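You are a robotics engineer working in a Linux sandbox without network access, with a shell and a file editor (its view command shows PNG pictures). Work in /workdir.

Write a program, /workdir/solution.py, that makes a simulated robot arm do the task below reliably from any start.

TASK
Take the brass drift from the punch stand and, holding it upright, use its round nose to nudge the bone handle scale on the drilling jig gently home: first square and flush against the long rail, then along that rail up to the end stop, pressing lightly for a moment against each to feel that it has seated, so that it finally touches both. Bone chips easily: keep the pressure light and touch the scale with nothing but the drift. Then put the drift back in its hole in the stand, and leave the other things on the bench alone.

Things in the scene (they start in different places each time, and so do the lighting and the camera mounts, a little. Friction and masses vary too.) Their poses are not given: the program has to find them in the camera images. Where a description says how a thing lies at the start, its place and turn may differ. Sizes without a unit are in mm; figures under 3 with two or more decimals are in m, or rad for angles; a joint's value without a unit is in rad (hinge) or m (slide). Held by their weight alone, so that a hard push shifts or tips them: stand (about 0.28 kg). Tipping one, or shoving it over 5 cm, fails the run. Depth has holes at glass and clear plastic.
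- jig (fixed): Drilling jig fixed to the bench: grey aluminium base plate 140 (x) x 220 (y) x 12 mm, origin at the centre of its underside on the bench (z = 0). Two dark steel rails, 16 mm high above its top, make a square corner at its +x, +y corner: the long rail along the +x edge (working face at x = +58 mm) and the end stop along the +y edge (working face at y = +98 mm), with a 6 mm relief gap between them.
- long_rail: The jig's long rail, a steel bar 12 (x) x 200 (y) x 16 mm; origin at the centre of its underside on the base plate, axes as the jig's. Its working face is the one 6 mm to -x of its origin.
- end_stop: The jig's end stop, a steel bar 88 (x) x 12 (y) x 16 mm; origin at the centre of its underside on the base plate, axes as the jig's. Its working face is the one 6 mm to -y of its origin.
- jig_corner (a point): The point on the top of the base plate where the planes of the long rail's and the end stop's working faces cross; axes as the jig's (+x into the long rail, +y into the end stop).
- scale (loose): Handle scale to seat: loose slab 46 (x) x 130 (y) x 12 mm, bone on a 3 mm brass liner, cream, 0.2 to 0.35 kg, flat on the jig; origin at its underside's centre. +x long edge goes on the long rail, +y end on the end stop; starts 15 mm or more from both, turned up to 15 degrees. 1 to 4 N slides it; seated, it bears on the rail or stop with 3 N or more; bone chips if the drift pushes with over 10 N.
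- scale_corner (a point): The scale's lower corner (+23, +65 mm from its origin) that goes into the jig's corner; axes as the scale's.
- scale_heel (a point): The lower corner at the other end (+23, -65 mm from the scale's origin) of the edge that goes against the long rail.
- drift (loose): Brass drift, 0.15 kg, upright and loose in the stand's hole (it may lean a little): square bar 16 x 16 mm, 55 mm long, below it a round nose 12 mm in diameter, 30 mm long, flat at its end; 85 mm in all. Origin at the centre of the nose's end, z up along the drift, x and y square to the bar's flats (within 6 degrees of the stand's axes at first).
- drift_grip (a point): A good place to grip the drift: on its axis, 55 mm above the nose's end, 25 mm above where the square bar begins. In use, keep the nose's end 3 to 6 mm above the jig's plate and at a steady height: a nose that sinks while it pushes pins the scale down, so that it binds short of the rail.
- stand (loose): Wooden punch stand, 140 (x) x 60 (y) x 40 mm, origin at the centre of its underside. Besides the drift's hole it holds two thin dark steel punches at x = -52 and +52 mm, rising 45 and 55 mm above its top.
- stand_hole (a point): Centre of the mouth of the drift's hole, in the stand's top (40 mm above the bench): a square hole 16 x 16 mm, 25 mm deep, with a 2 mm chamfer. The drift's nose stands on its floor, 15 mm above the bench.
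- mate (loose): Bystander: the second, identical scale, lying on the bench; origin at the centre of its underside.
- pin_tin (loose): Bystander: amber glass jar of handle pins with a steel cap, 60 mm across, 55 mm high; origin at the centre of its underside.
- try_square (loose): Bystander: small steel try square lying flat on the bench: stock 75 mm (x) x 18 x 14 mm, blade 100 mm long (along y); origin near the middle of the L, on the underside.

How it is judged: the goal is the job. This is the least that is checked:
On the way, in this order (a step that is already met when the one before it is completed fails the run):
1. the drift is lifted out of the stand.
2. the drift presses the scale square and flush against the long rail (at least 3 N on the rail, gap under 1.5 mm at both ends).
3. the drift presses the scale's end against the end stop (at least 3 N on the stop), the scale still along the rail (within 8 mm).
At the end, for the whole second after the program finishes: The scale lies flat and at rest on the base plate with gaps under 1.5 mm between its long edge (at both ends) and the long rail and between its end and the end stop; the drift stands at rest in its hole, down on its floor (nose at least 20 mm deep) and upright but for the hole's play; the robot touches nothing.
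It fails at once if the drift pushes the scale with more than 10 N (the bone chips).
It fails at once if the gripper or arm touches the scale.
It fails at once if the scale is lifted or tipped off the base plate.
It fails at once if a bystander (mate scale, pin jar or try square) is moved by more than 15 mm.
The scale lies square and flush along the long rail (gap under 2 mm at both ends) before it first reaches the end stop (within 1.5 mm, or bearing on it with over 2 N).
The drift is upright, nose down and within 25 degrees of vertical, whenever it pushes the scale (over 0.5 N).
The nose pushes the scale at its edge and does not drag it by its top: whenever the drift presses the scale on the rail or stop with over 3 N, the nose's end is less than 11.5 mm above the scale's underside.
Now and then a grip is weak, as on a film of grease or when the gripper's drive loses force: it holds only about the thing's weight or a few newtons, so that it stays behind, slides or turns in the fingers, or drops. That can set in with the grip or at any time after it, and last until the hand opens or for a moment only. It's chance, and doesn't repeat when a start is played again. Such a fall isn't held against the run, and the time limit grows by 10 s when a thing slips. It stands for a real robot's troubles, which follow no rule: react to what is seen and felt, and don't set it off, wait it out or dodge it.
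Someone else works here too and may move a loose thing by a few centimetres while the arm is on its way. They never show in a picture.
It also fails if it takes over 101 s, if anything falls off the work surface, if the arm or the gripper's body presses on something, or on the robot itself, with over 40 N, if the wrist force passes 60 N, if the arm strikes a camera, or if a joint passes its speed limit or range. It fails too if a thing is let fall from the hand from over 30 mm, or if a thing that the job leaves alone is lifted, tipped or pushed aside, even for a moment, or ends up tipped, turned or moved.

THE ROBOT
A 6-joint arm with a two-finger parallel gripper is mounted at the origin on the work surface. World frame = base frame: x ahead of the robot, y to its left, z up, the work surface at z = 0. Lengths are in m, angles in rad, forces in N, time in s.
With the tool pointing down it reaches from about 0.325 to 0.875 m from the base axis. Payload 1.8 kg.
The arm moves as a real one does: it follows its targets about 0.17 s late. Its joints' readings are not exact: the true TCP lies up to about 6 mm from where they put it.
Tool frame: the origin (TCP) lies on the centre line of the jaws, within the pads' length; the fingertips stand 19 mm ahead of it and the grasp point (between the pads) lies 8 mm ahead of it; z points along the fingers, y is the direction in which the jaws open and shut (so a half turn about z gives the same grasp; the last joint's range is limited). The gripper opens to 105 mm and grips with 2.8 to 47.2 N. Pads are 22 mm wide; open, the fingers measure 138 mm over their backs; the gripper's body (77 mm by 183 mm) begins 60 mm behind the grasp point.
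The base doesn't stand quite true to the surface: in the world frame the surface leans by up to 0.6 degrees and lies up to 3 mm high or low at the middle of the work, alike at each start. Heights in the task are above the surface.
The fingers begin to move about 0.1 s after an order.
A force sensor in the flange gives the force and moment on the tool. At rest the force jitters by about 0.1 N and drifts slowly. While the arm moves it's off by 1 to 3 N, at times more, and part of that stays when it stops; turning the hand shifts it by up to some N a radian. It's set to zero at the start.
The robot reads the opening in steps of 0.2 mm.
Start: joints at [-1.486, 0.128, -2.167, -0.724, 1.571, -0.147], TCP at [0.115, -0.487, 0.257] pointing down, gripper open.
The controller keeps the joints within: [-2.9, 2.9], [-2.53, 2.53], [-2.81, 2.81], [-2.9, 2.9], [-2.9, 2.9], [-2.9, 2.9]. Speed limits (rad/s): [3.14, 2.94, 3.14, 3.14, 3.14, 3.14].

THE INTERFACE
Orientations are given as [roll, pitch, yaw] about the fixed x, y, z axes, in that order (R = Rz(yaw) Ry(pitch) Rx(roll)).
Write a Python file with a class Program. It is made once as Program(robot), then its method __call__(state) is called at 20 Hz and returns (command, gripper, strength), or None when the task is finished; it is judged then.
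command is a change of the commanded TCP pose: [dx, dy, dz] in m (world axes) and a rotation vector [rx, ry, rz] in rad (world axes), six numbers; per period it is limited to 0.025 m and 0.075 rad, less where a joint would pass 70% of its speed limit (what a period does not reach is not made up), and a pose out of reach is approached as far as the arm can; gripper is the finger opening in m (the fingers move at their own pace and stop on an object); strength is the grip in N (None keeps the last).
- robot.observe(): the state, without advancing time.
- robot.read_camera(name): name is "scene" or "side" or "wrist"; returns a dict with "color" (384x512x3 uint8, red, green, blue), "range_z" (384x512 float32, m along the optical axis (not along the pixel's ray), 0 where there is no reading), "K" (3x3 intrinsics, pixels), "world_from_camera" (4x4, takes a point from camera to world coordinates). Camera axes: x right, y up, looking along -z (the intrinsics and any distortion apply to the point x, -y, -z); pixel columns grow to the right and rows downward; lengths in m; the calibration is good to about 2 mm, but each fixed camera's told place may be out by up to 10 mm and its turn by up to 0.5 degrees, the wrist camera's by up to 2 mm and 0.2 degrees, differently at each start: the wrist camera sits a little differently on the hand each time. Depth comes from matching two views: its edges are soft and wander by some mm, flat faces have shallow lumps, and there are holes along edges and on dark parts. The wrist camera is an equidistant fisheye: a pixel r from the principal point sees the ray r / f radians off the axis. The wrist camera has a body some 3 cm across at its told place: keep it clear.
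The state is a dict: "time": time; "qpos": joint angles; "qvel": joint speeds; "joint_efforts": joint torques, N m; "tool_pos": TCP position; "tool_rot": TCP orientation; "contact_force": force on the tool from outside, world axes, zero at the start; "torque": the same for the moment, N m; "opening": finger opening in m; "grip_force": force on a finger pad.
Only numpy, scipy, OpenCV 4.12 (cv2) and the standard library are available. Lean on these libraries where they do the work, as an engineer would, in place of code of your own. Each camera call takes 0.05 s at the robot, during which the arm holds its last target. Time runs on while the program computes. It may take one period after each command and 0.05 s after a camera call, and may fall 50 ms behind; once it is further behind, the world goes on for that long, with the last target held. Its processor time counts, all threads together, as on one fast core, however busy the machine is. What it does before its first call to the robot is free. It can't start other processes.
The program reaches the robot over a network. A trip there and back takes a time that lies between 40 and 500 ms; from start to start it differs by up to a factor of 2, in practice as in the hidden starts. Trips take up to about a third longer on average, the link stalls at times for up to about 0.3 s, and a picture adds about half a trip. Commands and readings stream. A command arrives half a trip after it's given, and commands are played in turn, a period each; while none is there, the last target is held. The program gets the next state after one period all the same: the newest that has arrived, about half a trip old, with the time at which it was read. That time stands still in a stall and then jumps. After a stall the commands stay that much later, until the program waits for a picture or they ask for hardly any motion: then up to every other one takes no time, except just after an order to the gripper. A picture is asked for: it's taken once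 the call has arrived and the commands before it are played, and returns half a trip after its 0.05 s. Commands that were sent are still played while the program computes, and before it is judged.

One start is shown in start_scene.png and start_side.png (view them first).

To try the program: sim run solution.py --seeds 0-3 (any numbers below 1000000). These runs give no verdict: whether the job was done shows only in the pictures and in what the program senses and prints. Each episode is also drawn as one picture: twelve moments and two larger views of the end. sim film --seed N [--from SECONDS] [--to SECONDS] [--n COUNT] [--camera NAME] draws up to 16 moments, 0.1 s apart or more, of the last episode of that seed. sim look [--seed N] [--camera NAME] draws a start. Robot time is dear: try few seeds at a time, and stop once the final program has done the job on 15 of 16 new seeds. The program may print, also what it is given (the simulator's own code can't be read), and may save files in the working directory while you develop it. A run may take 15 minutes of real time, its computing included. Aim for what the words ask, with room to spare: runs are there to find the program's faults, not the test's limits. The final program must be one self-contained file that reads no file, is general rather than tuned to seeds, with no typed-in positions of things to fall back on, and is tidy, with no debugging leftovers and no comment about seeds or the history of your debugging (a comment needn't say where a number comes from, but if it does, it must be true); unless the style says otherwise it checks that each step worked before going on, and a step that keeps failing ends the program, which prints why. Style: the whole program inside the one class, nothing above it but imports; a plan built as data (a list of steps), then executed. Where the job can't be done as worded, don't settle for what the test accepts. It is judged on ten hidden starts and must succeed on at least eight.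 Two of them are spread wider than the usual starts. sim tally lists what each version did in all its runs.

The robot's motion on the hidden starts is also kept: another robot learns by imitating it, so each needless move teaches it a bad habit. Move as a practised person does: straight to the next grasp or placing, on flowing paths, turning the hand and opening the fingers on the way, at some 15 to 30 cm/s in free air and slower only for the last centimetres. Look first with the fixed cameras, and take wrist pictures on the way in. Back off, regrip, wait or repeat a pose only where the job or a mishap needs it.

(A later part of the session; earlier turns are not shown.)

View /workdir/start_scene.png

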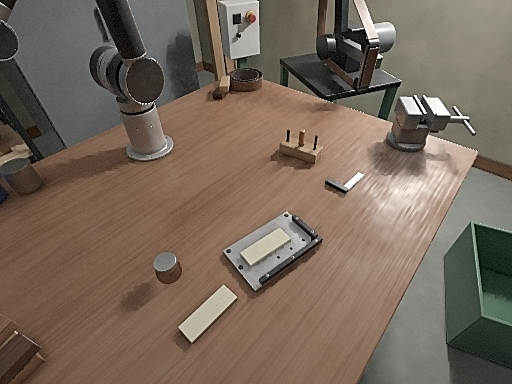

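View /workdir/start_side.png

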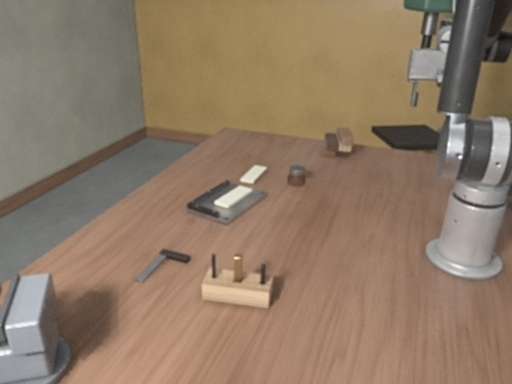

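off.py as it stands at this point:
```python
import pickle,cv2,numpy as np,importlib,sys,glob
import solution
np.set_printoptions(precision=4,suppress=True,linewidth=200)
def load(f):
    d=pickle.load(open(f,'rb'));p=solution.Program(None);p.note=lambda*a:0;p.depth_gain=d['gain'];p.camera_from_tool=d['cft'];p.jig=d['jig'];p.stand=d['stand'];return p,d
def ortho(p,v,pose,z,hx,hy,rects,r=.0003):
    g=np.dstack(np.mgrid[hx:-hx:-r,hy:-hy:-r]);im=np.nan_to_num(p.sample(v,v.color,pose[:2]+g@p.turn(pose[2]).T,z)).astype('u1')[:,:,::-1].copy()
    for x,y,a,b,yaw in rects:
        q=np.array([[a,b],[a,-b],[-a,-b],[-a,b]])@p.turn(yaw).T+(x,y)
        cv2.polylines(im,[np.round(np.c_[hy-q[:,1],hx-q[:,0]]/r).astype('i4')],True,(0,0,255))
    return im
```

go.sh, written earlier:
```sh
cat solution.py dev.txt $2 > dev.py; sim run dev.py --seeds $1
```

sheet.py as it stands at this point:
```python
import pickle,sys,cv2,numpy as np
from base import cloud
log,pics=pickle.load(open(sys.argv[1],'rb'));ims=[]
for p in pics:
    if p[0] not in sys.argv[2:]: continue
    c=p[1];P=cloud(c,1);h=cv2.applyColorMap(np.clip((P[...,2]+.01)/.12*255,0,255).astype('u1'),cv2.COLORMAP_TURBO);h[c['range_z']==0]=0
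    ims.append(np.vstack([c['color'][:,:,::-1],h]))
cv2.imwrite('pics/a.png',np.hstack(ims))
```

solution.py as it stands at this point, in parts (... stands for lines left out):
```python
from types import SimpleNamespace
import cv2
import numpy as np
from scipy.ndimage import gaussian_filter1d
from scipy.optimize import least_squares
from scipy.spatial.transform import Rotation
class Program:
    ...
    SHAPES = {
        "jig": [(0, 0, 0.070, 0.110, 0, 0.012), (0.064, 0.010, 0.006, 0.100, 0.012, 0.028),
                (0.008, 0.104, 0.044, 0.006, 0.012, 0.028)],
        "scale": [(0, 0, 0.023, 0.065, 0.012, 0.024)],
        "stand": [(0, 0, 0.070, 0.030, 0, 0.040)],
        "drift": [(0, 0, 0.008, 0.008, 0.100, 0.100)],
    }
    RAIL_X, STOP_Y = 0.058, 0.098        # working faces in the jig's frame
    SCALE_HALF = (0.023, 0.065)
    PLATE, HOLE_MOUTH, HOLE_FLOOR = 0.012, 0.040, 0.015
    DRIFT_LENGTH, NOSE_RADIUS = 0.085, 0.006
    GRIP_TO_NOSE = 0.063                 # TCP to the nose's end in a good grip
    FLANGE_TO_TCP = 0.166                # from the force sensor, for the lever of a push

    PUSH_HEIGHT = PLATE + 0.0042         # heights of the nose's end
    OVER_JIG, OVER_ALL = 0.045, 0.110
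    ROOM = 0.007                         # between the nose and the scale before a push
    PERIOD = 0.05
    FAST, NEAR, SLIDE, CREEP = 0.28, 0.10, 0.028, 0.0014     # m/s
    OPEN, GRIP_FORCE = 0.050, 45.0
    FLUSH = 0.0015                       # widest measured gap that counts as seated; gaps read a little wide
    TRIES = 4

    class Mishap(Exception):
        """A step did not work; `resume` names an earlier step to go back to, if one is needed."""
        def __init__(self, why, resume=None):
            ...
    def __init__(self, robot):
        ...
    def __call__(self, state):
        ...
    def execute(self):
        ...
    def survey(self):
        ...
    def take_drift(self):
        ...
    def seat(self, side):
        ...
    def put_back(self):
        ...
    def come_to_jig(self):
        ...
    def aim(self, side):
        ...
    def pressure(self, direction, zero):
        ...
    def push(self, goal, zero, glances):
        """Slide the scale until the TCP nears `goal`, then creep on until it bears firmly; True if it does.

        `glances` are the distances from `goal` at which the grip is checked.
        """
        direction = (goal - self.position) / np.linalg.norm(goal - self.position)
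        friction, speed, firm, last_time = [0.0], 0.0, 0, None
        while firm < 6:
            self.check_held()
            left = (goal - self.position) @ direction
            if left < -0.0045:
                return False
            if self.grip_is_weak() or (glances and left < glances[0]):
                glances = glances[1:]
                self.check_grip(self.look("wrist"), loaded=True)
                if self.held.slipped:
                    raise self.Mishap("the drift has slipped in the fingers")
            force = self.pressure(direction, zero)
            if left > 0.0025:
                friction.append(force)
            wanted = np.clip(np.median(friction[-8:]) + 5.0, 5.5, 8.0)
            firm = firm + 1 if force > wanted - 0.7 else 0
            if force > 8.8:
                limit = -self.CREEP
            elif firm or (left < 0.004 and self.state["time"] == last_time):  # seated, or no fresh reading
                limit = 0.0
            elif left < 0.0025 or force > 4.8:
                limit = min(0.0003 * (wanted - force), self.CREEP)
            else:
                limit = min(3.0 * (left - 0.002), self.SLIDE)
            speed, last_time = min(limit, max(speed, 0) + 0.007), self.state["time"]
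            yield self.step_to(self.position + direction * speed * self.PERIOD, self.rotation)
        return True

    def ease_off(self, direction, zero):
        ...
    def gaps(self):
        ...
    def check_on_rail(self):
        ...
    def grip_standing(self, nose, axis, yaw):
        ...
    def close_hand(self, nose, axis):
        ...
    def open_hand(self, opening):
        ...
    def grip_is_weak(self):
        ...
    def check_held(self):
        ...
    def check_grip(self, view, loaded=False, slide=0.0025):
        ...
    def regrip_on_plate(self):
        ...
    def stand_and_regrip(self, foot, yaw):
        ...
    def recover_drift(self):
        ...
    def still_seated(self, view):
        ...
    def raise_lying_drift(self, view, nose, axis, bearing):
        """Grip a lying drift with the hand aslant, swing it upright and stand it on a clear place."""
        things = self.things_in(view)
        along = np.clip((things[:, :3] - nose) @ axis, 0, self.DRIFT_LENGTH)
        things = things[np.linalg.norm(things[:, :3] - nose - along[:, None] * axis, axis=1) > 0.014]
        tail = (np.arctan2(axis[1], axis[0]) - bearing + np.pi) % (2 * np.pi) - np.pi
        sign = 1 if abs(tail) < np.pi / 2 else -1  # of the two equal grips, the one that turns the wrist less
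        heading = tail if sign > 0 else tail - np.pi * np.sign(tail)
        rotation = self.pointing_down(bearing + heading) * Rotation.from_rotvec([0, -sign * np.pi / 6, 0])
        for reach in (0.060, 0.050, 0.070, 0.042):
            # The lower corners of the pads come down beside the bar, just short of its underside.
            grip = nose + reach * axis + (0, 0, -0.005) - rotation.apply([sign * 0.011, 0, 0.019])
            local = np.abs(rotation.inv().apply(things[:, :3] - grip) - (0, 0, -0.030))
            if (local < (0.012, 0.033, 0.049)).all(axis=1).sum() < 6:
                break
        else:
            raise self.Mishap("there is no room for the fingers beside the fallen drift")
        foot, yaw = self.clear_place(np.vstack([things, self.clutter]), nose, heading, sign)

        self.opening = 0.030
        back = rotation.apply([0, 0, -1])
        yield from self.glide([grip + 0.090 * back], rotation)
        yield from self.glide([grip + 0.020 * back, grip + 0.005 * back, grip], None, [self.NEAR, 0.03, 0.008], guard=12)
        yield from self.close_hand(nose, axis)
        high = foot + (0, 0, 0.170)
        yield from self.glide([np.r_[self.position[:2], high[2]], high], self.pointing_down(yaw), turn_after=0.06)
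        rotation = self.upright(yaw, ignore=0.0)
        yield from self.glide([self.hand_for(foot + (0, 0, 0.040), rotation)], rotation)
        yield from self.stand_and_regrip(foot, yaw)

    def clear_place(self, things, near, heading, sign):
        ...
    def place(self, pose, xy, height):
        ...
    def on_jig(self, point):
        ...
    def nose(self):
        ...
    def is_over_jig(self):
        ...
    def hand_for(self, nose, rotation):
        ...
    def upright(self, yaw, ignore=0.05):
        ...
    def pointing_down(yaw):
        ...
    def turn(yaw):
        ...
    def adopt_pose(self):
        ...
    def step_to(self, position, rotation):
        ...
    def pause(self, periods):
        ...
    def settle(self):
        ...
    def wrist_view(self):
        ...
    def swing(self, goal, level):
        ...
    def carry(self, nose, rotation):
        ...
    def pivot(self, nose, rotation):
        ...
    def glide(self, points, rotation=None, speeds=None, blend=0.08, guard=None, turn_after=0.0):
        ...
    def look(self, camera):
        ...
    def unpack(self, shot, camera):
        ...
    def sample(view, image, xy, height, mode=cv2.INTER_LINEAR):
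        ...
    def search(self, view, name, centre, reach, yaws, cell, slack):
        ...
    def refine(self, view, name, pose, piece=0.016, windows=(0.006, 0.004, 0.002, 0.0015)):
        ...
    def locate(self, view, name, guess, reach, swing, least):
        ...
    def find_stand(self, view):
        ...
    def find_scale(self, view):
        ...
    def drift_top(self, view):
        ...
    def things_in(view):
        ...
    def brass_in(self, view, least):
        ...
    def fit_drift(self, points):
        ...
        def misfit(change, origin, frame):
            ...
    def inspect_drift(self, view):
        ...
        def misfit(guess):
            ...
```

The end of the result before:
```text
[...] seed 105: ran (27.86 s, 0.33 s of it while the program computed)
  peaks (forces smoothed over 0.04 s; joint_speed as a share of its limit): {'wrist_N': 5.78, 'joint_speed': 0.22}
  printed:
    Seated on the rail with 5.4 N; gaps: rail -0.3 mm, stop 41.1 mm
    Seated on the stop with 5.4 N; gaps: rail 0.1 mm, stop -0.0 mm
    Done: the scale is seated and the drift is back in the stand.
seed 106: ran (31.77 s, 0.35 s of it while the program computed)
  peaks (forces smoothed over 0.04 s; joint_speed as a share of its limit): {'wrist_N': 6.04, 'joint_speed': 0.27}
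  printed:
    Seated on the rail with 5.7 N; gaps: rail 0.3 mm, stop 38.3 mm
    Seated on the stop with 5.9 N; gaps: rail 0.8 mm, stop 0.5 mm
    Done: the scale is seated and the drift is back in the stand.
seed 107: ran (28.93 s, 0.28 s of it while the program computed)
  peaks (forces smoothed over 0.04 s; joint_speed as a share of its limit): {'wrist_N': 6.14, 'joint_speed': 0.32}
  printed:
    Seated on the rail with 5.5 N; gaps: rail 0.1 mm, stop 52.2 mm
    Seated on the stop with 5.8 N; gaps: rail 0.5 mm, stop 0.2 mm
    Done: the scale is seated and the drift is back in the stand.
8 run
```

```bash
cd /workdir; sim run solution.py --seeds 108-115 | grep -v drawn; cat > chk.txt <<'E'
    def put_back(s):
        r=s.upright(s.jig[2])
        yield from s.carry(s.place(s.jig,(-.016,.06),.04),r); yield from s.settle()
        v=s.look('wrist'); s.find_scale(v)
        g=np.dstack(np.mgrid[.075:0:-.00015,.115:-.045:-.00015]);cv2.imwrite('pics/a.png',np.nan_to_num(s.sample(v,v.color,s.jig[:2]+g@s.turn(s.jig[2]).T,.024)).astype('u1')[:,:,::-1])
E
sh go.sh 100 chk.txt
```

View /workdir/pics/a.png

```text
seed 108: ran (27.67 s, 0.35 s of it while the program computed)
  peaks (forces smoothed over 0.04 s; joint_speed as a share of its limit): {'wrist_N': 6.96, 'joint_speed': 0.25}
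  printed:
    Seated on the rail with 5.6 N; gaps: rail -0.2 mm, stop 49.2 mm
    Seated on the stop with 6.9 N; gaps: rail 0.6 mm, stop -0.2 mm
    Done: the scale is seated and the drift is back in the stand.
seed 109: ran (30.11 s, 0.37 s of it while the program computed)
  peaks (forces smoothed over 0.04 s; joint_speed as a share of its limit): {'wrist_N': 5.97, 'joint_speed': 0.25}
  printed:
    Seated on the rail with 5.5 N; gaps: rail 0.3 mm, stop 64.7 mm
    Seated on the stop with 5.7 N; gaps: rail 0.5 mm, stop 0.0 mm
    Done: the scale is seated and the drift is back in the stand.
seed 110: ran (28.89 s, 0.32 s of it while the program computed)
  peaks (forces smoothed over 0.04 s; joint_speed as a share of its limit): {'wrist_N': 5.91, 'joint_speed': 0.21}
  printed:
    Seated on the rail with 5.5 N; gaps: rail -0.0 mm, stop 30.4 mm
    Seated on the stop with 5.5 N; gaps: rail 0.3 mm, stop -0.0 mm
    Done: the scale is seated and the drift is back in the stand.
seed 111: ran (30.5 s, 0.35 s of it while the program computed)
  peaks (forces smoothed over 0.04 s; joint_speed as a share of its limit): {'wrist_N': 5.99, 'joint_speed': 0.34}
  printed:
    Seated on the rail with 5.5 N; gaps: rail 0.2 mm, stop 54.8 mm
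    Seated on the stop with 5.6 N; gaps: rail 0.7 mm, stop 0.0 mm
    Done: the scale is seated and the drift is back in the stand.
seed 112: ran (28.84 s, 0.34 s of it while the program computed)
  peaks (forces smoothed over 0.04 s; joint_speed as a share of its limit): {'wrist_N': 5.72, 'joint_speed': 0.29}
  printed:
    Seated on the rail with 5.5 N; gaps: rail 0.2 mm, stop 44.2 mm
    Seated on the stop with 5.8 N; gaps: rail 1.2 mm, stop 0.5 mm
    Done: the scale is seated and the drift is back in the stand.
seed 113: ran (28.94 s, 0.36 s of it while the program computed)
  peaks (forces smoothed over 0.04 s; joint_speed as a share of its limit): {'wrist_N': 5.64, 'joint_speed': 0.21}
  printed:
    Seated on the rail with 5.7 N; gaps: rail 0.4 mm, stop 28.6 mm
    Seated on the stop with 5.5 N; gaps: rail 0.6 mm, stop 0.3 mm
    Done: the scale is seated and the drift is back in the stand.
seed 114: ran (26.77 s, 0.36 s of it while the program computed)
  peaks (forces smoothed over 0.04 s; joint_speed as a share of its limit): {'wrist_N': 7.9, 'joint_speed': 0.24}
  printed:
    Seated on the rail with 5.5 N; gaps: rail 0.4 mm, stop 37.0 mm
    Seated on the stop with 7.5 N; gaps: rail 0.8 mm, stop -0.2 mm
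    Done: the scale is seated and the drift is back in the stand.
seed 115: ran (30.4 s, 0.34 s of it while the program computed)
  peaks (forces smoothed over 0.04 s; joint_speed as a share of its limit): {'wrist_N': 5.93, 'joint_speed': 0.26}
  printed:
    Seated on the rail with 5.6 N; gaps: rail 0.6 mm, stop 39.7 mm
    Seated on the stop with 5.5 N; gaps: rail 0.6 mm, stop 0.4 mm
    Done: the scale is seated and the drift is back in the stand.
8 run
seed 100: ran (25.07 s, 0.5 s of it while the program computed)
  peaks (forces smoothed over 0.04 s; joint_speed as a share of its limit): {'wrist_N': 5.75, 'joint_speed': 0.22}
  printed:
      4.2 stand moved [-15.173   6.864 -18.317]
      7.7 scale [  1.556  -5.439 205.786] gaps [47.211 38.439] nose h 40.814
      13.8 press True left -1.0892 F 5.332 max 5.4214 fric 0.3711
      14.0 scale [34.75  -3.004 -3.605] gaps [ 0.485 36.004] nose h 4.5268
    Seated on the rail with 5.4 N; gaps: rail 0.5 mm, stop 36.0 mm
      21.1 press True left -1.6328 F 5.5817 max 5.6096 fric 0.2429
      21.3 scale [34.436 32.793  1.651] gaps [0.671 0.207] nose h 5.083
    Seated on the stop with 5.6 N; gaps: rail 0.7 mm, stop 0.2 mm
      23.6 scale [34.924 32.892 -2.984] gaps [0.27  0.108] nose h 29.1768
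    Done: the scale is seated and the drift is back in the stand.
    saved data/r23029534.pkl
seed 100 drawn, picture: /workdir/pics/film_66_100.png
1 run
```

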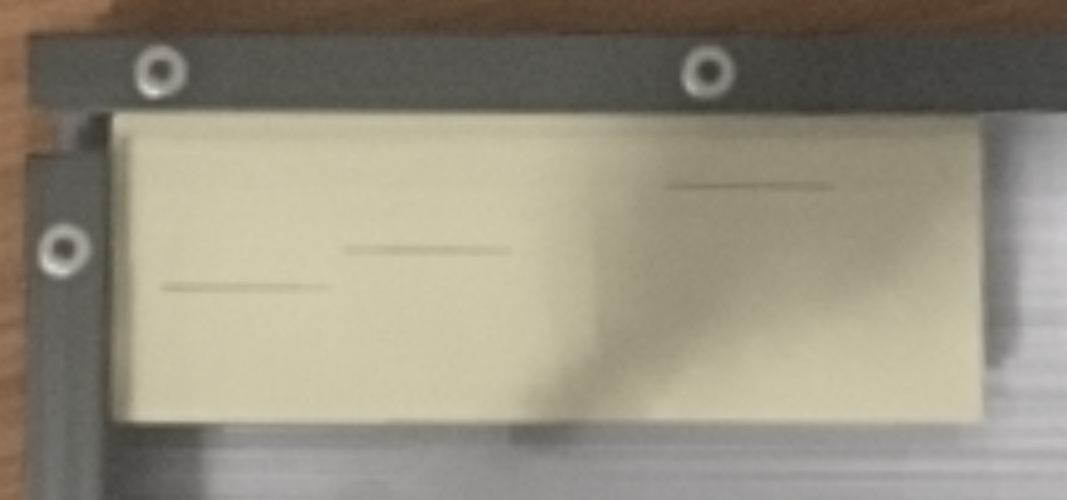

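```bash
cd /workdir; ls -t data/r*.pkl | tail -n +2 | xargs rm; sh go.sh 114; sh go.sh 108; python3 - <<'E'
from off import *
import os
for f in sorted(glob.glob('data/r*.pkl'),key=os.path.getmtime)[-2:]:
    p,d=load(f);L=d['log'];R=np.eye(3);R[:2,:2]=p.turn(p.jig[2]);M=np.array([l[0]['torque']@R for l in L])/.23
    k=int(np.argmin(M[:,0]));k0=[i for i in range(k) if M[i,0]>M[k,0]+5][-1];print(f)
    for i in range(k0-16,k0+22,1):
        s,c,_=L[i];print(round(s['time'],2),((c-np.r_[p.jig[:2],0])@R*1e3).round(2),((s['tool_pos']-c)@R*1e3).round(2),(M[i]-M[k0-40]).round(2))
E
```

```text
seed 114: ran (28.0 s, 0.31 s of it while the program computed)
  peaks (forces smoothed over 0.04 s; joint_speed as a share of its limit): {'wrist_N': 6.09, 'joint_speed': 0.24}
  printed:
      4.0 WEAK 20.3814
      6.5 scale [-5.068 -4.085  9.067] gaps [40.658 37.085] nose h 40.5465
      12.5 press True left -0.5076 F 5.548 max 5.5694 fric 0.518
      12.7 scale [34.896 -3.849  1.217] gaps [ 0.183 36.849] nose h 4.747
    Seated on the rail with 5.5 N; gaps: rail 0.2 mm, stop 36.8 mm
      19.9 press True left -1.4202 F 5.5532 max 5.5532 fric 0.36
      20.1 scale [34.291 32.775  2.255] gaps [0.856 0.225] nose h 5.4243
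    Seated on the stop with 5.6 N; gaps: rail 0.9 mm, stop 0.2 mm
    Done: the scale is seated and the drift is back in the stand.
    saved data/r23056970.pkl
seed 114 drawn, picture: /workdir/pics/film_67_114.png
1 run
seed 108: ran (27.53 s, 0.28 s of it while the program computed)
  peaks (forces smoothed over 0.04 s; joint_speed as a share of its limit): {'wrist_N': 6.01, 'joint_speed': 0.25}
  printed:
      6.2 scale [-11.782 -20.204 198.583] gaps [60.057 53.204] nose h 41.5638
      12.5 press True left -0.5185 F 5.6436 max 5.6436 fric 0.3895
      12.7 scale [ 35.363 -16.494   1.961] gaps [-0.235 49.494] nose h 4.6019
    Seated on the rail with 5.6 N; gaps: rail -0.2 mm, stop 49.5 mm
      19.9 press True left -1.127 F 5.9026 max 5.932 fric 0.3958
      20.2 scale [34.65  33.157  3.381] gaps [ 0.57  -0.157] nose h 5.5389
    Seated on the stop with 6.0 N; gaps: rail 0.6 mm, stop -0.2 mm
    Done: the scale is seated and the drift is back in the stand.
    saved data/r23074583.pkl
seed 108 drawn, picture: /workdir/pics/film_68_108.png
1 run
data/r23056970.pkl
18.04 [ 25.17 -38.17  77.71] [ 0.18 -0.9   1.06] [-0.07  0.01  0.01]
18.08 [ 25.17 -38.1   77.71] [ 0.18 -0.94  1.07] [ 0.03  0.04 -0.03]
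18.13 [ 25.18 -38.03  77.71] [ 0.17 -0.95  1.07] [-0.    0.06 -0.05]
18.18 [ 25.18 -37.96  77.71] [ 0.18 -0.97  1.08] [ 0.03  0.06 -0.04]
18.24 [ 25.19 -37.89  77.71] [ 0.19 -0.95  1.07] [ 0.01  0.04 -0.03]
18.29 [ 25.19 -37.82  77.71] [ 0.19 -0.94  1.06] [-0.    0.09  0.  ]
18.34 [ 25.2  -37.75  77.71] [ 0.19 -0.95  1.06] [0.03 0.06 0.  ]
18.38 [ 25.2  -37.68  77.71] [ 0.2  -0.95  1.07] [0.03 0.04 0.05]
18.44 [ 25.21 -37.61  77.71] [ 0.19 -0.95  1.05] [0.04 0.03 0.05]
18.48 [ 25.21 -37.54  77.71] [ 0.2  -0.96  1.06] [0.12 0.04 0.05]
18.54 [ 25.22 -37.47  77.71] [ 0.21 -0.95  1.08] [ 0.03  0.05 -0.04]
18.58 [ 25.22 -37.4   77.71] [ 0.19 -1.03  1.06] [ 0.43 -0.05  0.01]
18.63 [ 25.23 -37.33  77.71] [ 0.18 -1.02  1.05] [0.09 0.   0.01]
18.68 [ 25.23 -37.26  77.71] [ 0.19 -1.05  1.06] [ 0.07  0.07 -0.01]
18.73 [ 25.24 -37.19  77.71] [ 0.2  -1.06  1.07] [0.05 0.07 0.01]
18.79 [ 25.24 -37.12  77.71] [ 0.19 -1.05  1.06] [-0.04 -0.02 -0.01]
18.84 [ 25.25 -37.05  77.71] [ 0.19 -1.04  1.05] [-0.04 -0.2  -0.01]
18.88 [ 25.25 -36.98  77.72] [-0.09 -0.99  0.9 ] [-0.36 -0.11  0.04]
18.93 [ 25.26 -36.92  77.72] [-0.46 -1.03  0.72] [-0.51 -0.18 -0.02]
18.99 [ 25.26 -36.85  77.72] [-0.47 -1.06  0.73] [-0.99 -0.17 -0.08]
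19.04 [ 25.26 -36.8   77.72] [-0.47 -1.08  0.74] [-1.37 -0.16 -0.05]
19.08 [ 25.27 -36.75  77.72] [-0.47 -1.11  0.73] [-1.64 -0.14 -0.  ]
19.14 [ 25.27 -36.7   77.72] [-0.46 -1.11  0.74] [-1.97 -0.05 -0.03]
19.18 [ 25.27 -36.66  77.72] [-0.47 -1.11  0.73] [-2.33 -0.1  -0.01]
19.24 [ 25.28 -36.62  77.72] [-0.48 -1.12  0.72] [-2.72  0.05  0.04]
19.29 [ 25.28 -36.59  77.72] [-0.41 -1.12  0.88] [-2.89 -0.12 -0.05]
19.33 [ 25.28 -36.56  77.72] [-0.33 -1.13  1.09] [-3.04 -0.02  0.03]
19.37 [ 25.28 -36.53  77.72] [-0.27 -1.12  1.21] [-3.18 -0.07 -0.05]
19.43 [ 25.29 -36.51  77.72] [-0.24 -1.1   1.3 ] [-3.68 -0.06 -0.06]
19.48 [ 25.29 -36.49  77.72] [-0.23 -1.08  1.31] [-4.   -0.07 -0.01]
19.53 [ 25.29 -36.48  77.72] [-0.24 -1.07  1.29] [-4.29 -0.04 -0.03]
19.59 [ 25.29 -36.48  77.72] [-0.23 -1.05  1.3 ] [-4.68 -0.04 -0.05]
19.63 [ 25.29 -36.48  77.72] [-0.22 -1.02  1.31] [-4.83 -0.08 -0.03]
19.68 [ 25.29 -36.48  77.72] [-0.23 -1.01  1.31] [-5.01 -0.   -0.03]
19.73 [ 25.29 -36.48  77.72] [-0.23 -1.01  1.3 ] [-5.11 -0.09 -0.07]
19.79 [ 25.29 -36.48  77.72] [-0.23 -0.99  1.3 ] [-5.16 -0.03  0.03]
19.84 [ 25.29 -36.48  77.72] [-0.23 -0.99  1.3 ] [-5.17 -0.05  0.01]
19.89 [ 25.24 -37.19  77.72] [-0.17 -0.28  1.3 ] [-5.16 -0.06 -0.01]
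data/r23074583.pkl
18.33 [ 27.18 -38.39  75.67] [ 0.46 -1.15  1.63] [ 0.06 -0.01 -0.01]
18.38 [ 27.19 -38.32  75.67] [ 0.47 -1.14  1.65] [-0.03  0.01  0.02]
18.42 [ 27.19 -38.25  75.67] [ 0.44 -1.19  1.63] [0.08 0.03 0.02]
18.48 [ 27.2  -38.18  75.67] [ 0.47 -1.16  1.65] [ 0.01  0.07 -0.04]
18.53 [ 27.2  -38.11  75.67] [ 0.44 -1.15  1.62] [ 0.09  0.03 -0.07]
18.58 [ 27.21 -38.04  75.67] [ 0.47 -1.17  1.64] [ 0.03  0.09 -0.03]
18.62 [ 27.21 -37.97  75.67] [ 0.46 -1.17  1.64] [-0.01  0.04  0.05]
18.68 [ 27.22 -37.9   75.68] [ 0.46 -1.16  1.64] [0.12 0.06 0.06]
18.73 [ 27.22 -37.83  75.68] [ 0.46 -1.18  1.64] [ 0.01  0.03 -0.02]
18.78 [ 27.23 -37.76  75.68] [ 0.45 -1.16  1.62] [ 0.04  0.05 -0.03]
18.83 [ 27.23 -37.69  75.68] [ 0.47 -1.14  1.64] [0.02 0.01 0.  ]
18.88 [ 27.24 -37.62  75.68] [ 0.45 -1.14  1.62] [0.06 0.08 0.04]
18.93 [ 27.24 -37.55  75.68] [ 0.47 -1.16  1.64] [0.02 0.05 0.04]
18.98 [ 27.25 -37.48  75.68] [ 0.46 -1.17  1.63] [0.05 0.01 0.05]
19.03 [ 27.25 -37.41  75.68] [ 0.46 -1.17  1.62] [ 0.02 -0.01  0.02]
19.08 [ 27.26 -37.34  75.68] [ 0.46 -1.16  1.63] [0.01 0.04 0.01]
19.12 [ 27.26 -37.27  75.68] [ 0.47 -1.19  1.64] [-0.29  0.1   0.02]
19.18 [ 27.27 -37.21  75.68] [ 0.47 -1.22  1.63] [-0.59  0.03 -0.01]
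19.23 [ 27.27 -37.15  75.68] [ 0.28 -1.22  1.54] [-1.24 -0.25 -0.04]
19.28 [ 27.27 -37.1   75.68] [-0.04 -1.22  1.37] [-1.92 -0.4  -0.03]
19.33 [ 27.28 -37.06  75.68] [-0.11 -1.25  1.32] [-2.15 -0.37 -0.  ]
19.38 [ 27.28 -37.02  75.68] [-0.1  -1.26  1.34] [-2.41 -0.32 -0.03]
19.43 [ 27.28 -36.98  75.68] [-0.11 -1.26  1.34] [-2.83 -0.29 -0.03]
19.48 [ 27.28 -36.95  75.68] [-0.11 -1.24  1.32] [-3.22 -0.21 -0.09]
19.52 [ 27.29 -36.93  75.68] [-0.1  -1.22  1.34] [-3.71 -0.26 -0.05]
19.57 [ 27.29 -36.92  75.68] [-0.1  -1.21  1.34] [-4.09 -0.17 -0.04]
19.63 [ 27.29 -36.92  75.68] [-0.09 -1.16  1.34] [-4.56 -0.16 -0.06]
19.68 [ 27.29 -36.92  75.68] [-0.07 -1.14  1.35] [-4.97 -0.14 -0.04]
19.73 [ 27.29 -36.92  75.68] [-0.08 -1.12  1.34] [-5.2  -0.08 -0.02]
19.78 [ 27.29 -36.92  75.68] [-0.08 -1.11  1.34] [-5.41 -0.11 -0.02]
19.83 [ 27.29 -36.92  75.68] [-0.08 -1.09  1.34] [-5.52 -0.1  -0.07]
19.87 [ 27.29 -36.92  75.68] [-0.09 -1.1   1.35] [-5.49 -0.14 -0.07]
19.93 [ 27.24 -37.63  75.68] [-0.03 -0.39  1.35] [-5.54 -0.06 -0.04]
20.29 [ 27.11 -39.35  75.68] [0.08 1.34 1.33] [-5.49 -0.13 -0.07]
20.33 [ 26.98 -41.13  75.68] [0.22 3.13 1.35] [-5.54 -0.1  -0.  ]
20.39 [ 26.86 -42.92  75.68] [0.36 4.92 1.34] [-5.5  -0.12 -0.04]
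20.44 [ 26.75 -44.38  75.68] [0.44 6.37 1.34] [-5.55 -0.13 -0.07]
20.48 [ 26.71 -44.9   75.68] [0.49 6.9  1.34] [-5.51 -0.08 -0.02]
```

```bash
cd /workdir; python3 - <<'E'
s=open('solution.py').read()
def rep(a,b):
    global s
    assert s.count(a)==1,(a,s.count(a)); s=s.replace(a,b)
rep("0.028, 0.0014 ","0.028, 0.0011 ")
rep("                limit = min(0.0003 * (wanted - force), self.CREEP)\n","                # The contact is stiff and the readings are late, so the last of the force is built up slowly.\n                limit = min(0.0002 * (wanted - force), self.CREEP)\n")
rep("self.glide([grip + 0.020 * back, grip + 0.005 * back, grip], None, [self.NEAR, 0.03, 0.008], guard=12)","self.glide([grip + 0.020 * back, grip + 0.005 * back, grip],\n                              speeds=[self.NEAR, 0.03, 0.008], guard=12)")
open('solution.py','w').write(s)
E
sim run solution.py --seeds 200-207 | grep -v drawn; sim run solution.py --seeds 208-215 | grep -v drawn; ls pics | grep _2[01][0-9].png
```

```text
seed 200: ran (31.65 s, 0.38 s of it while the program computed)
  peaks (forces smoothed over 0.04 s; joint_speed as a share of its limit): {'wrist_N': 5.5, 'joint_speed': 0.22}
  printed:
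    Seated on the rail with 5.3 N; gaps: rail 0.7 mm, stop 35.7 mm
    Seated on the stop with 5.4 N; gaps: rail 0.9 mm, stop 0.2 mm
    Done: the scale is seated and the drift is back in the stand.
seed 201: ran (29.49 s, 0.35 s of it while the program computed)
  peaks (forces smoothed over 0.04 s; joint_speed as a share of its limit): {'wrist_N': 5.58, 'joint_speed': 0.21}
  printed:
    Seated on the rail with 5.4 N; gaps: rail -0.0 mm, stop 39.2 mm
    Seated on the stop with 5.3 N; gaps: rail 0.5 mm, stop -0.0 mm
    Done: the scale is seated and the drift is back in the stand.
seed 202: ran (31.68 s, 0.34 s of it while the program computed)
  peaks (forces smoothed over 0.04 s; joint_speed as a share of its limit): {'wrist_N': 5.59, 'joint_speed': 0.24}
  printed:
    Seated on the rail with 5.3 N; gaps: rail 0.5 mm, stop 44.4 mm
    Seated on the stop with 5.2 N; gaps: rail 0.8 mm, stop 0.1 mm
    Done: the scale is seated and the drift is back in the stand.
seed 203: ran (30.02 s, 0.36 s of it while the program computed)
  peaks (forces smoothed over 0.04 s; joint_speed as a share of its limit): {'wrist_N': 5.78, 'joint_speed': 0.22}
  printed:
    Seated on the rail with 5.4 N; gaps: rail 0.4 mm, stop 32.4 mm
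    Seated on the stop with 5.4 N; gaps: rail 0.7 mm, stop 0.1 mm
    Done: the scale is seated and the drift is back in the stand.
seed 204: ran (31.87 s, 0.29 s of it while the program computed)
  peaks (forces smoothed over 0.04 s; joint_speed as a share of its limit): {'wrist_N': 5.46, 'joint_speed': 0.25}
  printed:
    Seated on the rail with 5.2 N; gaps: rail 0.0 mm, stop 51.4 mm
    Seated on the stop with 5.1 N; gaps: rail 0.5 mm, stop 0.2 mm
    Done: the scale is seated and the drift is back in the stand.
seed 205: ran (29.49 s, 0.28 s of it while the program computed)
  peaks (forces smoothed over 0.04 s; joint_speed as a share of its limit): {'wrist_N': 5.4, 'joint_speed': 0.26}
  printed:
    Seated on the rail with 5.3 N; gaps: rail 0.2 mm, stop 54.1 mm
    Seated on the stop with 5.4 N; gaps: rail 0.6 mm, stop -0.2 mm
    Done: the scale is seated and the drift is back in the stand.
seed 206: ran (31.21 s, 0.35 s of it while the program computed)
  peaks (forces smoothed over 0.04 s; joint_speed as a share of its limit): {'wrist_N': 5.74, 'joint_speed': 0.29}
  printed:
    Seated on the rail with 5.2 N; gaps: rail 0.5 mm, stop 51.3 mm
    Seated on the stop with 5.4 N; gaps: rail 0.5 mm, stop 0.2 mm
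    Done: the scale is seated and the drift is back in the stand.
seed 207: ran (29.95 s, 0.29 s of it while the program computed)
  peaks (forces smoothed over 0.04 s; joint_speed as a share of its limit): {'wrist_N': 5.52, 'joint_speed': 0.19}
  printed:
    Seated on the rail with 5.1 N; gaps: rail 0.5 mm, stop 42.3 mm
    Seated on the stop with 5.4 N; gaps: rail 0.7 mm, stop 0.2 mm
    Done: the scale is seated and the drift is back in the stand.
8 run
seed 208: ran (39.42 s, 0.35 s of it while the program computed)
  peaks (forces smoothed over 0.04 s; joint_speed as a share of its limit): {'wrist_N': 5.63, 'joint_speed': 0.22}
  printed:
    7.3 s, seat on rail: the drift has left the fingers
    Seated on the rail with 5.4 N; gaps: rail 0.0 mm, stop 45.2 mm
    Seated on the stop with 5.5 N; gaps: rail 0.6 mm, stop 0.2 mm
    Done: the scale is seated and the drift is back in the stand.
seed 209: ran (32.04 s, 0.36 s of it while the program computed)
  peaks (forces smoothed over 0.04 s; joint_speed as a share of its limit): {'wrist_N': 5.49, 'joint_speed': 0.23}
  printed:
    Seated on the rail with 5.5 N; gaps: rail 0.4 mm, stop 34.3 mm
    Seated on the stop with 5.1 N; gaps: rail 0.6 mm, stop 0.2 mm
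    Done: the scale is seated and the drift is back in the stand.
seed 210: ran (32.0 s, 0.33 s of it while the program computed)
  peaks (forces smoothed over 0.04 s; joint_speed as a share of its limit): {'wrist_N': 5.68, 'joint_speed': 0.25}
  printed:
    Seated on the rail with 5.3 N; gaps: rail 0.5 mm, stop 37.8 mm
    Seated on the stop with 5.2 N; gaps: rail 0.7 mm, stop 0.2 mm
    Done: the scale is seated and the drift is back in the stand.
seed 211: ran (31.14 s, 0.35 s of it while the program computed)
  peaks (forces smoothed over 0.04 s; joint_speed as a share of its limit): {'wrist_N': 5.74, 'joint_speed': 0.2}
  printed:
    Seated on the rail with 5.4 N; gaps: rail 0.3 mm, stop 58.7 mm
    Seated on the stop with 5.5 N; gaps: rail 0.4 mm, stop 0.1 mm
    Done: the scale is seated and the drift is back in the stand.
seed 212: ran (33.72 s, 0.32 s of it while the program computed)
  peaks (forces smoothed over 0.04 s; joint_speed as a share of its limit): {'wrist_N': 5.83, 'joint_speed': 0.22}
  printed:
    Seated on the rail with 5.4 N; gaps: rail 0.4 mm, stop 47.5 mm
    Seated on the stop with 5.7 N; gaps: rail 0.4 mm, stop -0.2 mm
    Done: the scale is seated and the drift is back in the stand.
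seed 213: ran (31.4 s, 0.31 s of it while the program computed)
  peaks (forces smoothed over 0.04 s; joint_speed as a share of its limit): {'wrist_N': 5.71, 'joint_speed': 0.25}
  printed:
    Seated on the rail with 5.5 N; gaps: rail 0.5 mm, stop 59.0 mm
    Seated on the stop with 5.5 N; gaps: rail 0.5 mm, stop 0.1 mm
    Done: the scale is seated and the drift is back in the stand.
seed 214: ran (31.47 s, 0.32 s of it while the program computed)
  peaks (forces smoothed over 0.04 s; joint_speed as a share of its limit): {'wrist_N': 5.77, 'joint_speed': 0.26}
  printed:
    Seated on the rail with 5.5 N; gaps: rail 0.4 mm, stop 35.2 mm
    Seated on the stop with 5.4 N; gaps: rail 0.7 mm, stop 0.2 mm
    Done: the scale is seated and the drift is back in the stand.
seed 215: ran (31.4 s, 0.35 s of it while the program computed)
  peaks (forces smoothed over 0.04 s; joint_speed as a share of its limit): {'wrist_N': 5.71, 'joint_speed': 0.26}
  printed:
    Seated on the rail with 5.5 N; gaps: rail 0.6 mm, stop 26.2 mm
    Seated on the stop with 5.4 N; gaps: rail 0.7 mm, stop 0.0 mm
    Done: the scale is seated and the drift is back in the stand.
8 run
film_76_200.png
film_76_201.png
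film_76_202.png
film_76_203.png
film_76_204.png
film_76_205.png
film_76_206.png
film_76_207.png
film_84_208.png
film_84_209.png
film_84_210.png
film_84_211.png
film_84_212.png
film_84_213.png
film_84_214.png
film_84_215.png
```

```bash
cd /workdir; sim film --seed 208 --from 5 --to 16 --n 16 --camera side; python3 - <<'E'
import cv2,glob,numpy as np
I=[cv2.imread(f) for f in sorted(glob.glob('pics/film_*_2[01][0-9].png'))]
T=[np.hstack([i[0:225,0:300],i[450:675,900:1200]]) for i in I]
cv2.imwrite('pics/a.png',np.vstack([np.hstack(T[k:k+4]) for k in range(0,16,4)]))
E
sim tally | tail -8; grep -n -i -e seed -e note -e trace -e pickle solution.py; rm -rf data dev.py exp*.py pp.py v1.py __pycache__
```

View /workdir/pics/a.png

View /workdir/pics/film_84_208.png

```text
picture: /workdir/pics/part_2_208.png
version 12, dev.py: 1 runs, on seeds 20; peak wrist force 8 N, highest fall 73 mm, largest shift of a thing to be left alone 0 mm
version 13, dev.py: 4 runs, on seeds 21-24; peak wrist force 61 N, highest fall 34 mm, largest shift of a thing to be left alone 0 mm
version 14, dev.py: 3 runs, on seeds 21-22,24; peak wrist force 60 N, highest fall 32 mm, largest shift of a thing to be left alone 0 mm
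version 15, dev.py: 2 runs, on seeds 21,24; peak wrist force 56 N, highest fall 26 mm, largest shift of a thing to be left alone 0 mm
version 16, solution.py: 16 runs, on seeds 100-115; peak wrist force 8 N, highest fall 0 mm, largest shift of a thing to be left alone 0 mm
version 17, dev.py: 1 runs, on seeds 100; peak wrist force 6 N, highest fall 0 mm, largest shift of a thing to be left alone 0 mm
version 18, dev.py: 2 runs, on seeds 108,114; peak wrist force 6 N, highest fall 0 mm, largest shift of a thing to be left alone 0 mm
version 19, solution.py as it stands: 16 runs, on seeds 200-215; peak wrist force 6 N, highest fall 0 mm, largest shift of a thing to be left alone 0 mm
```

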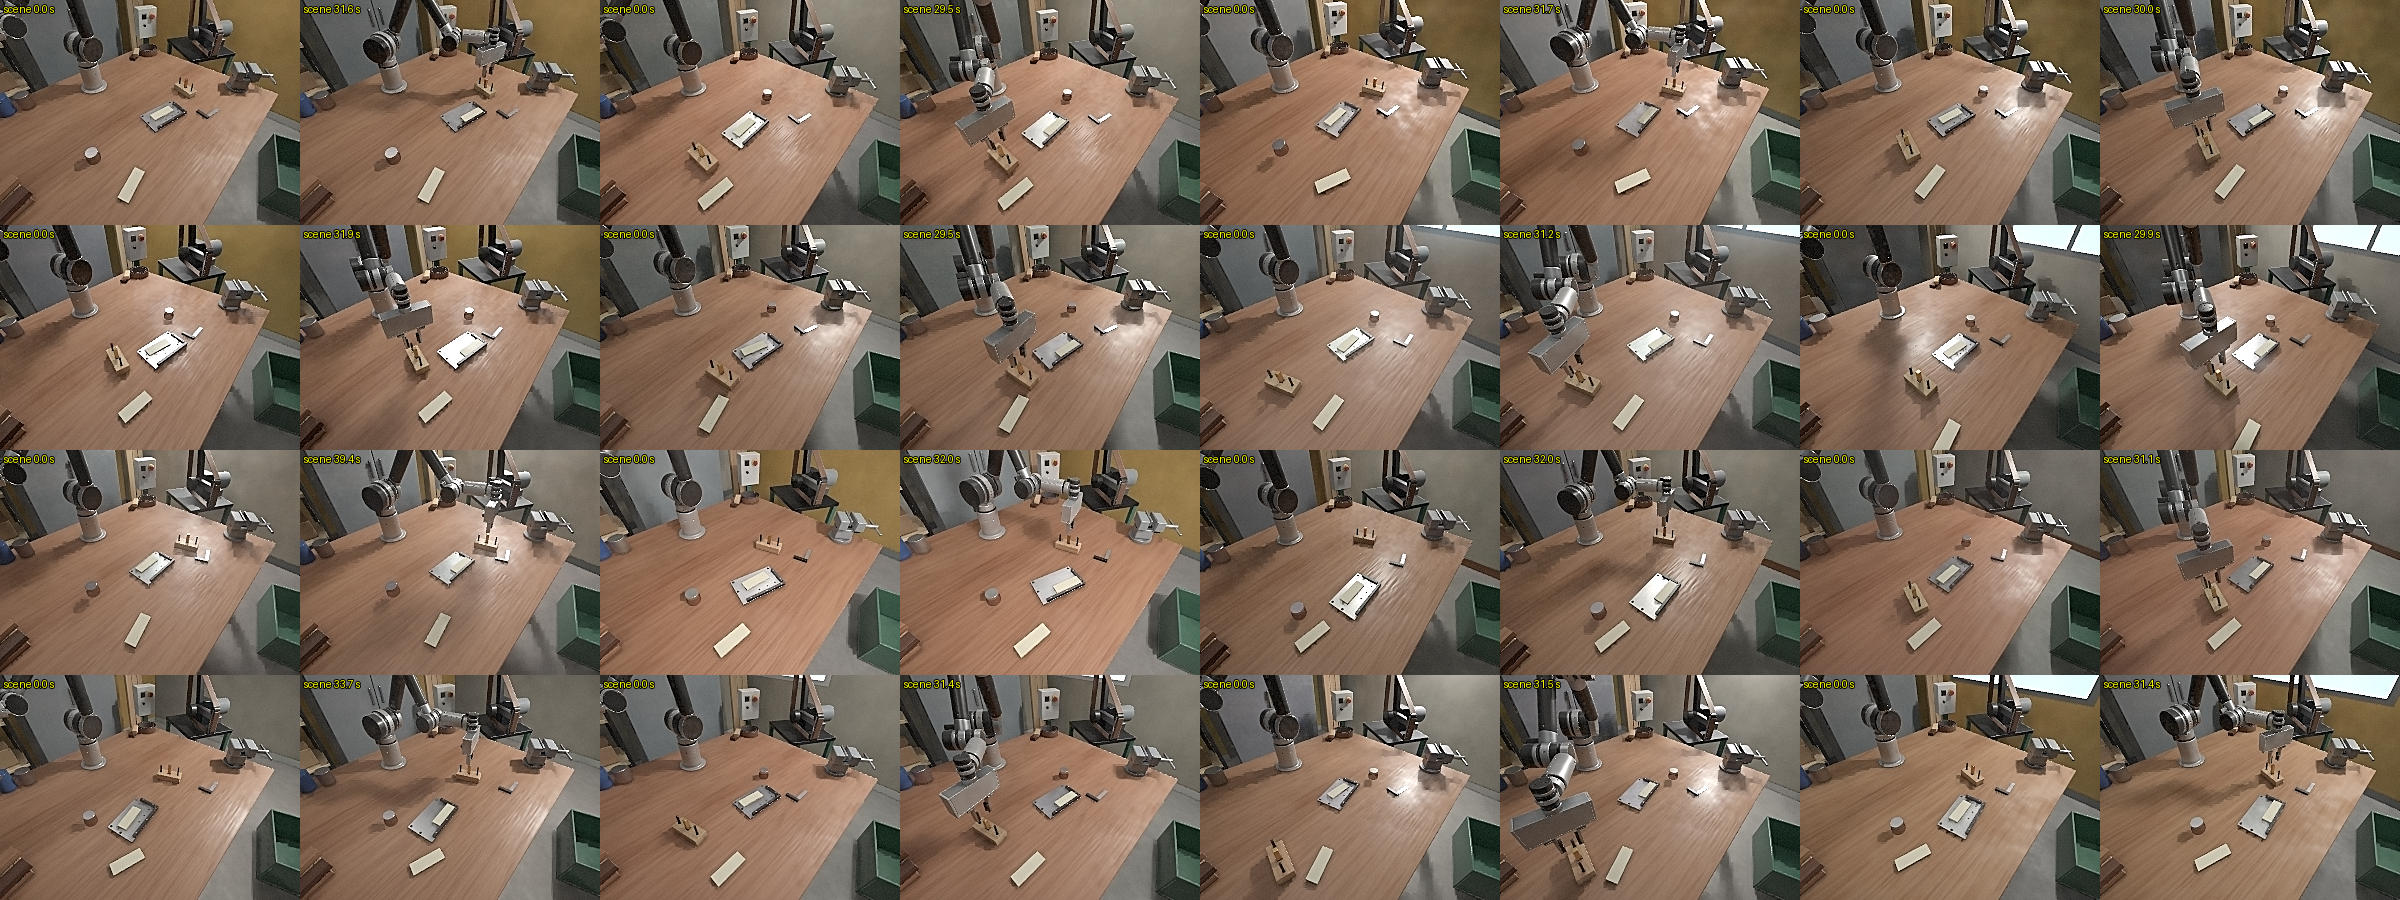

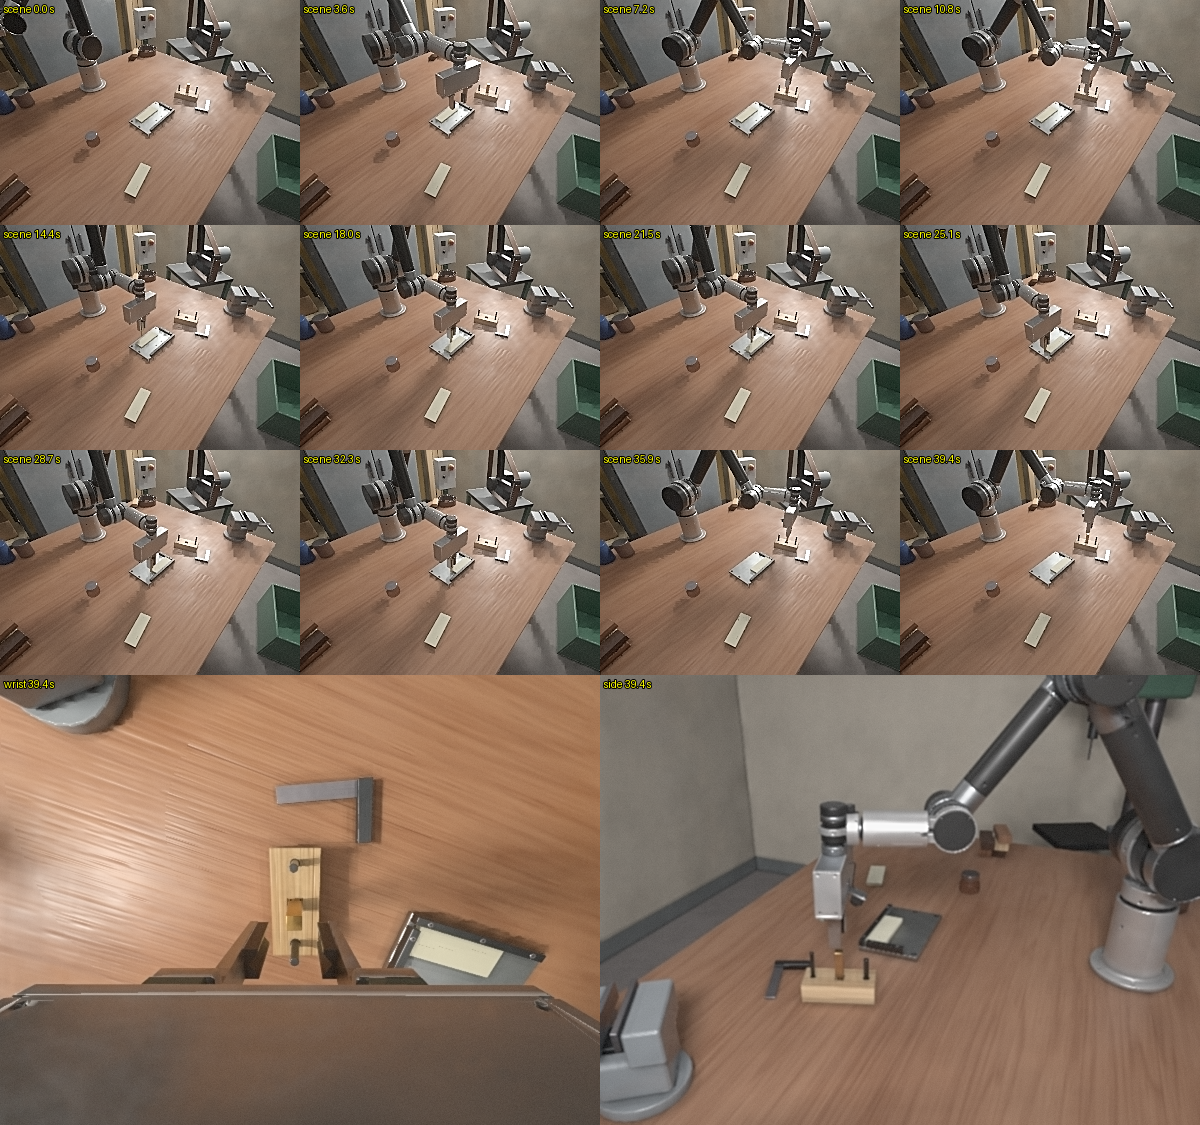

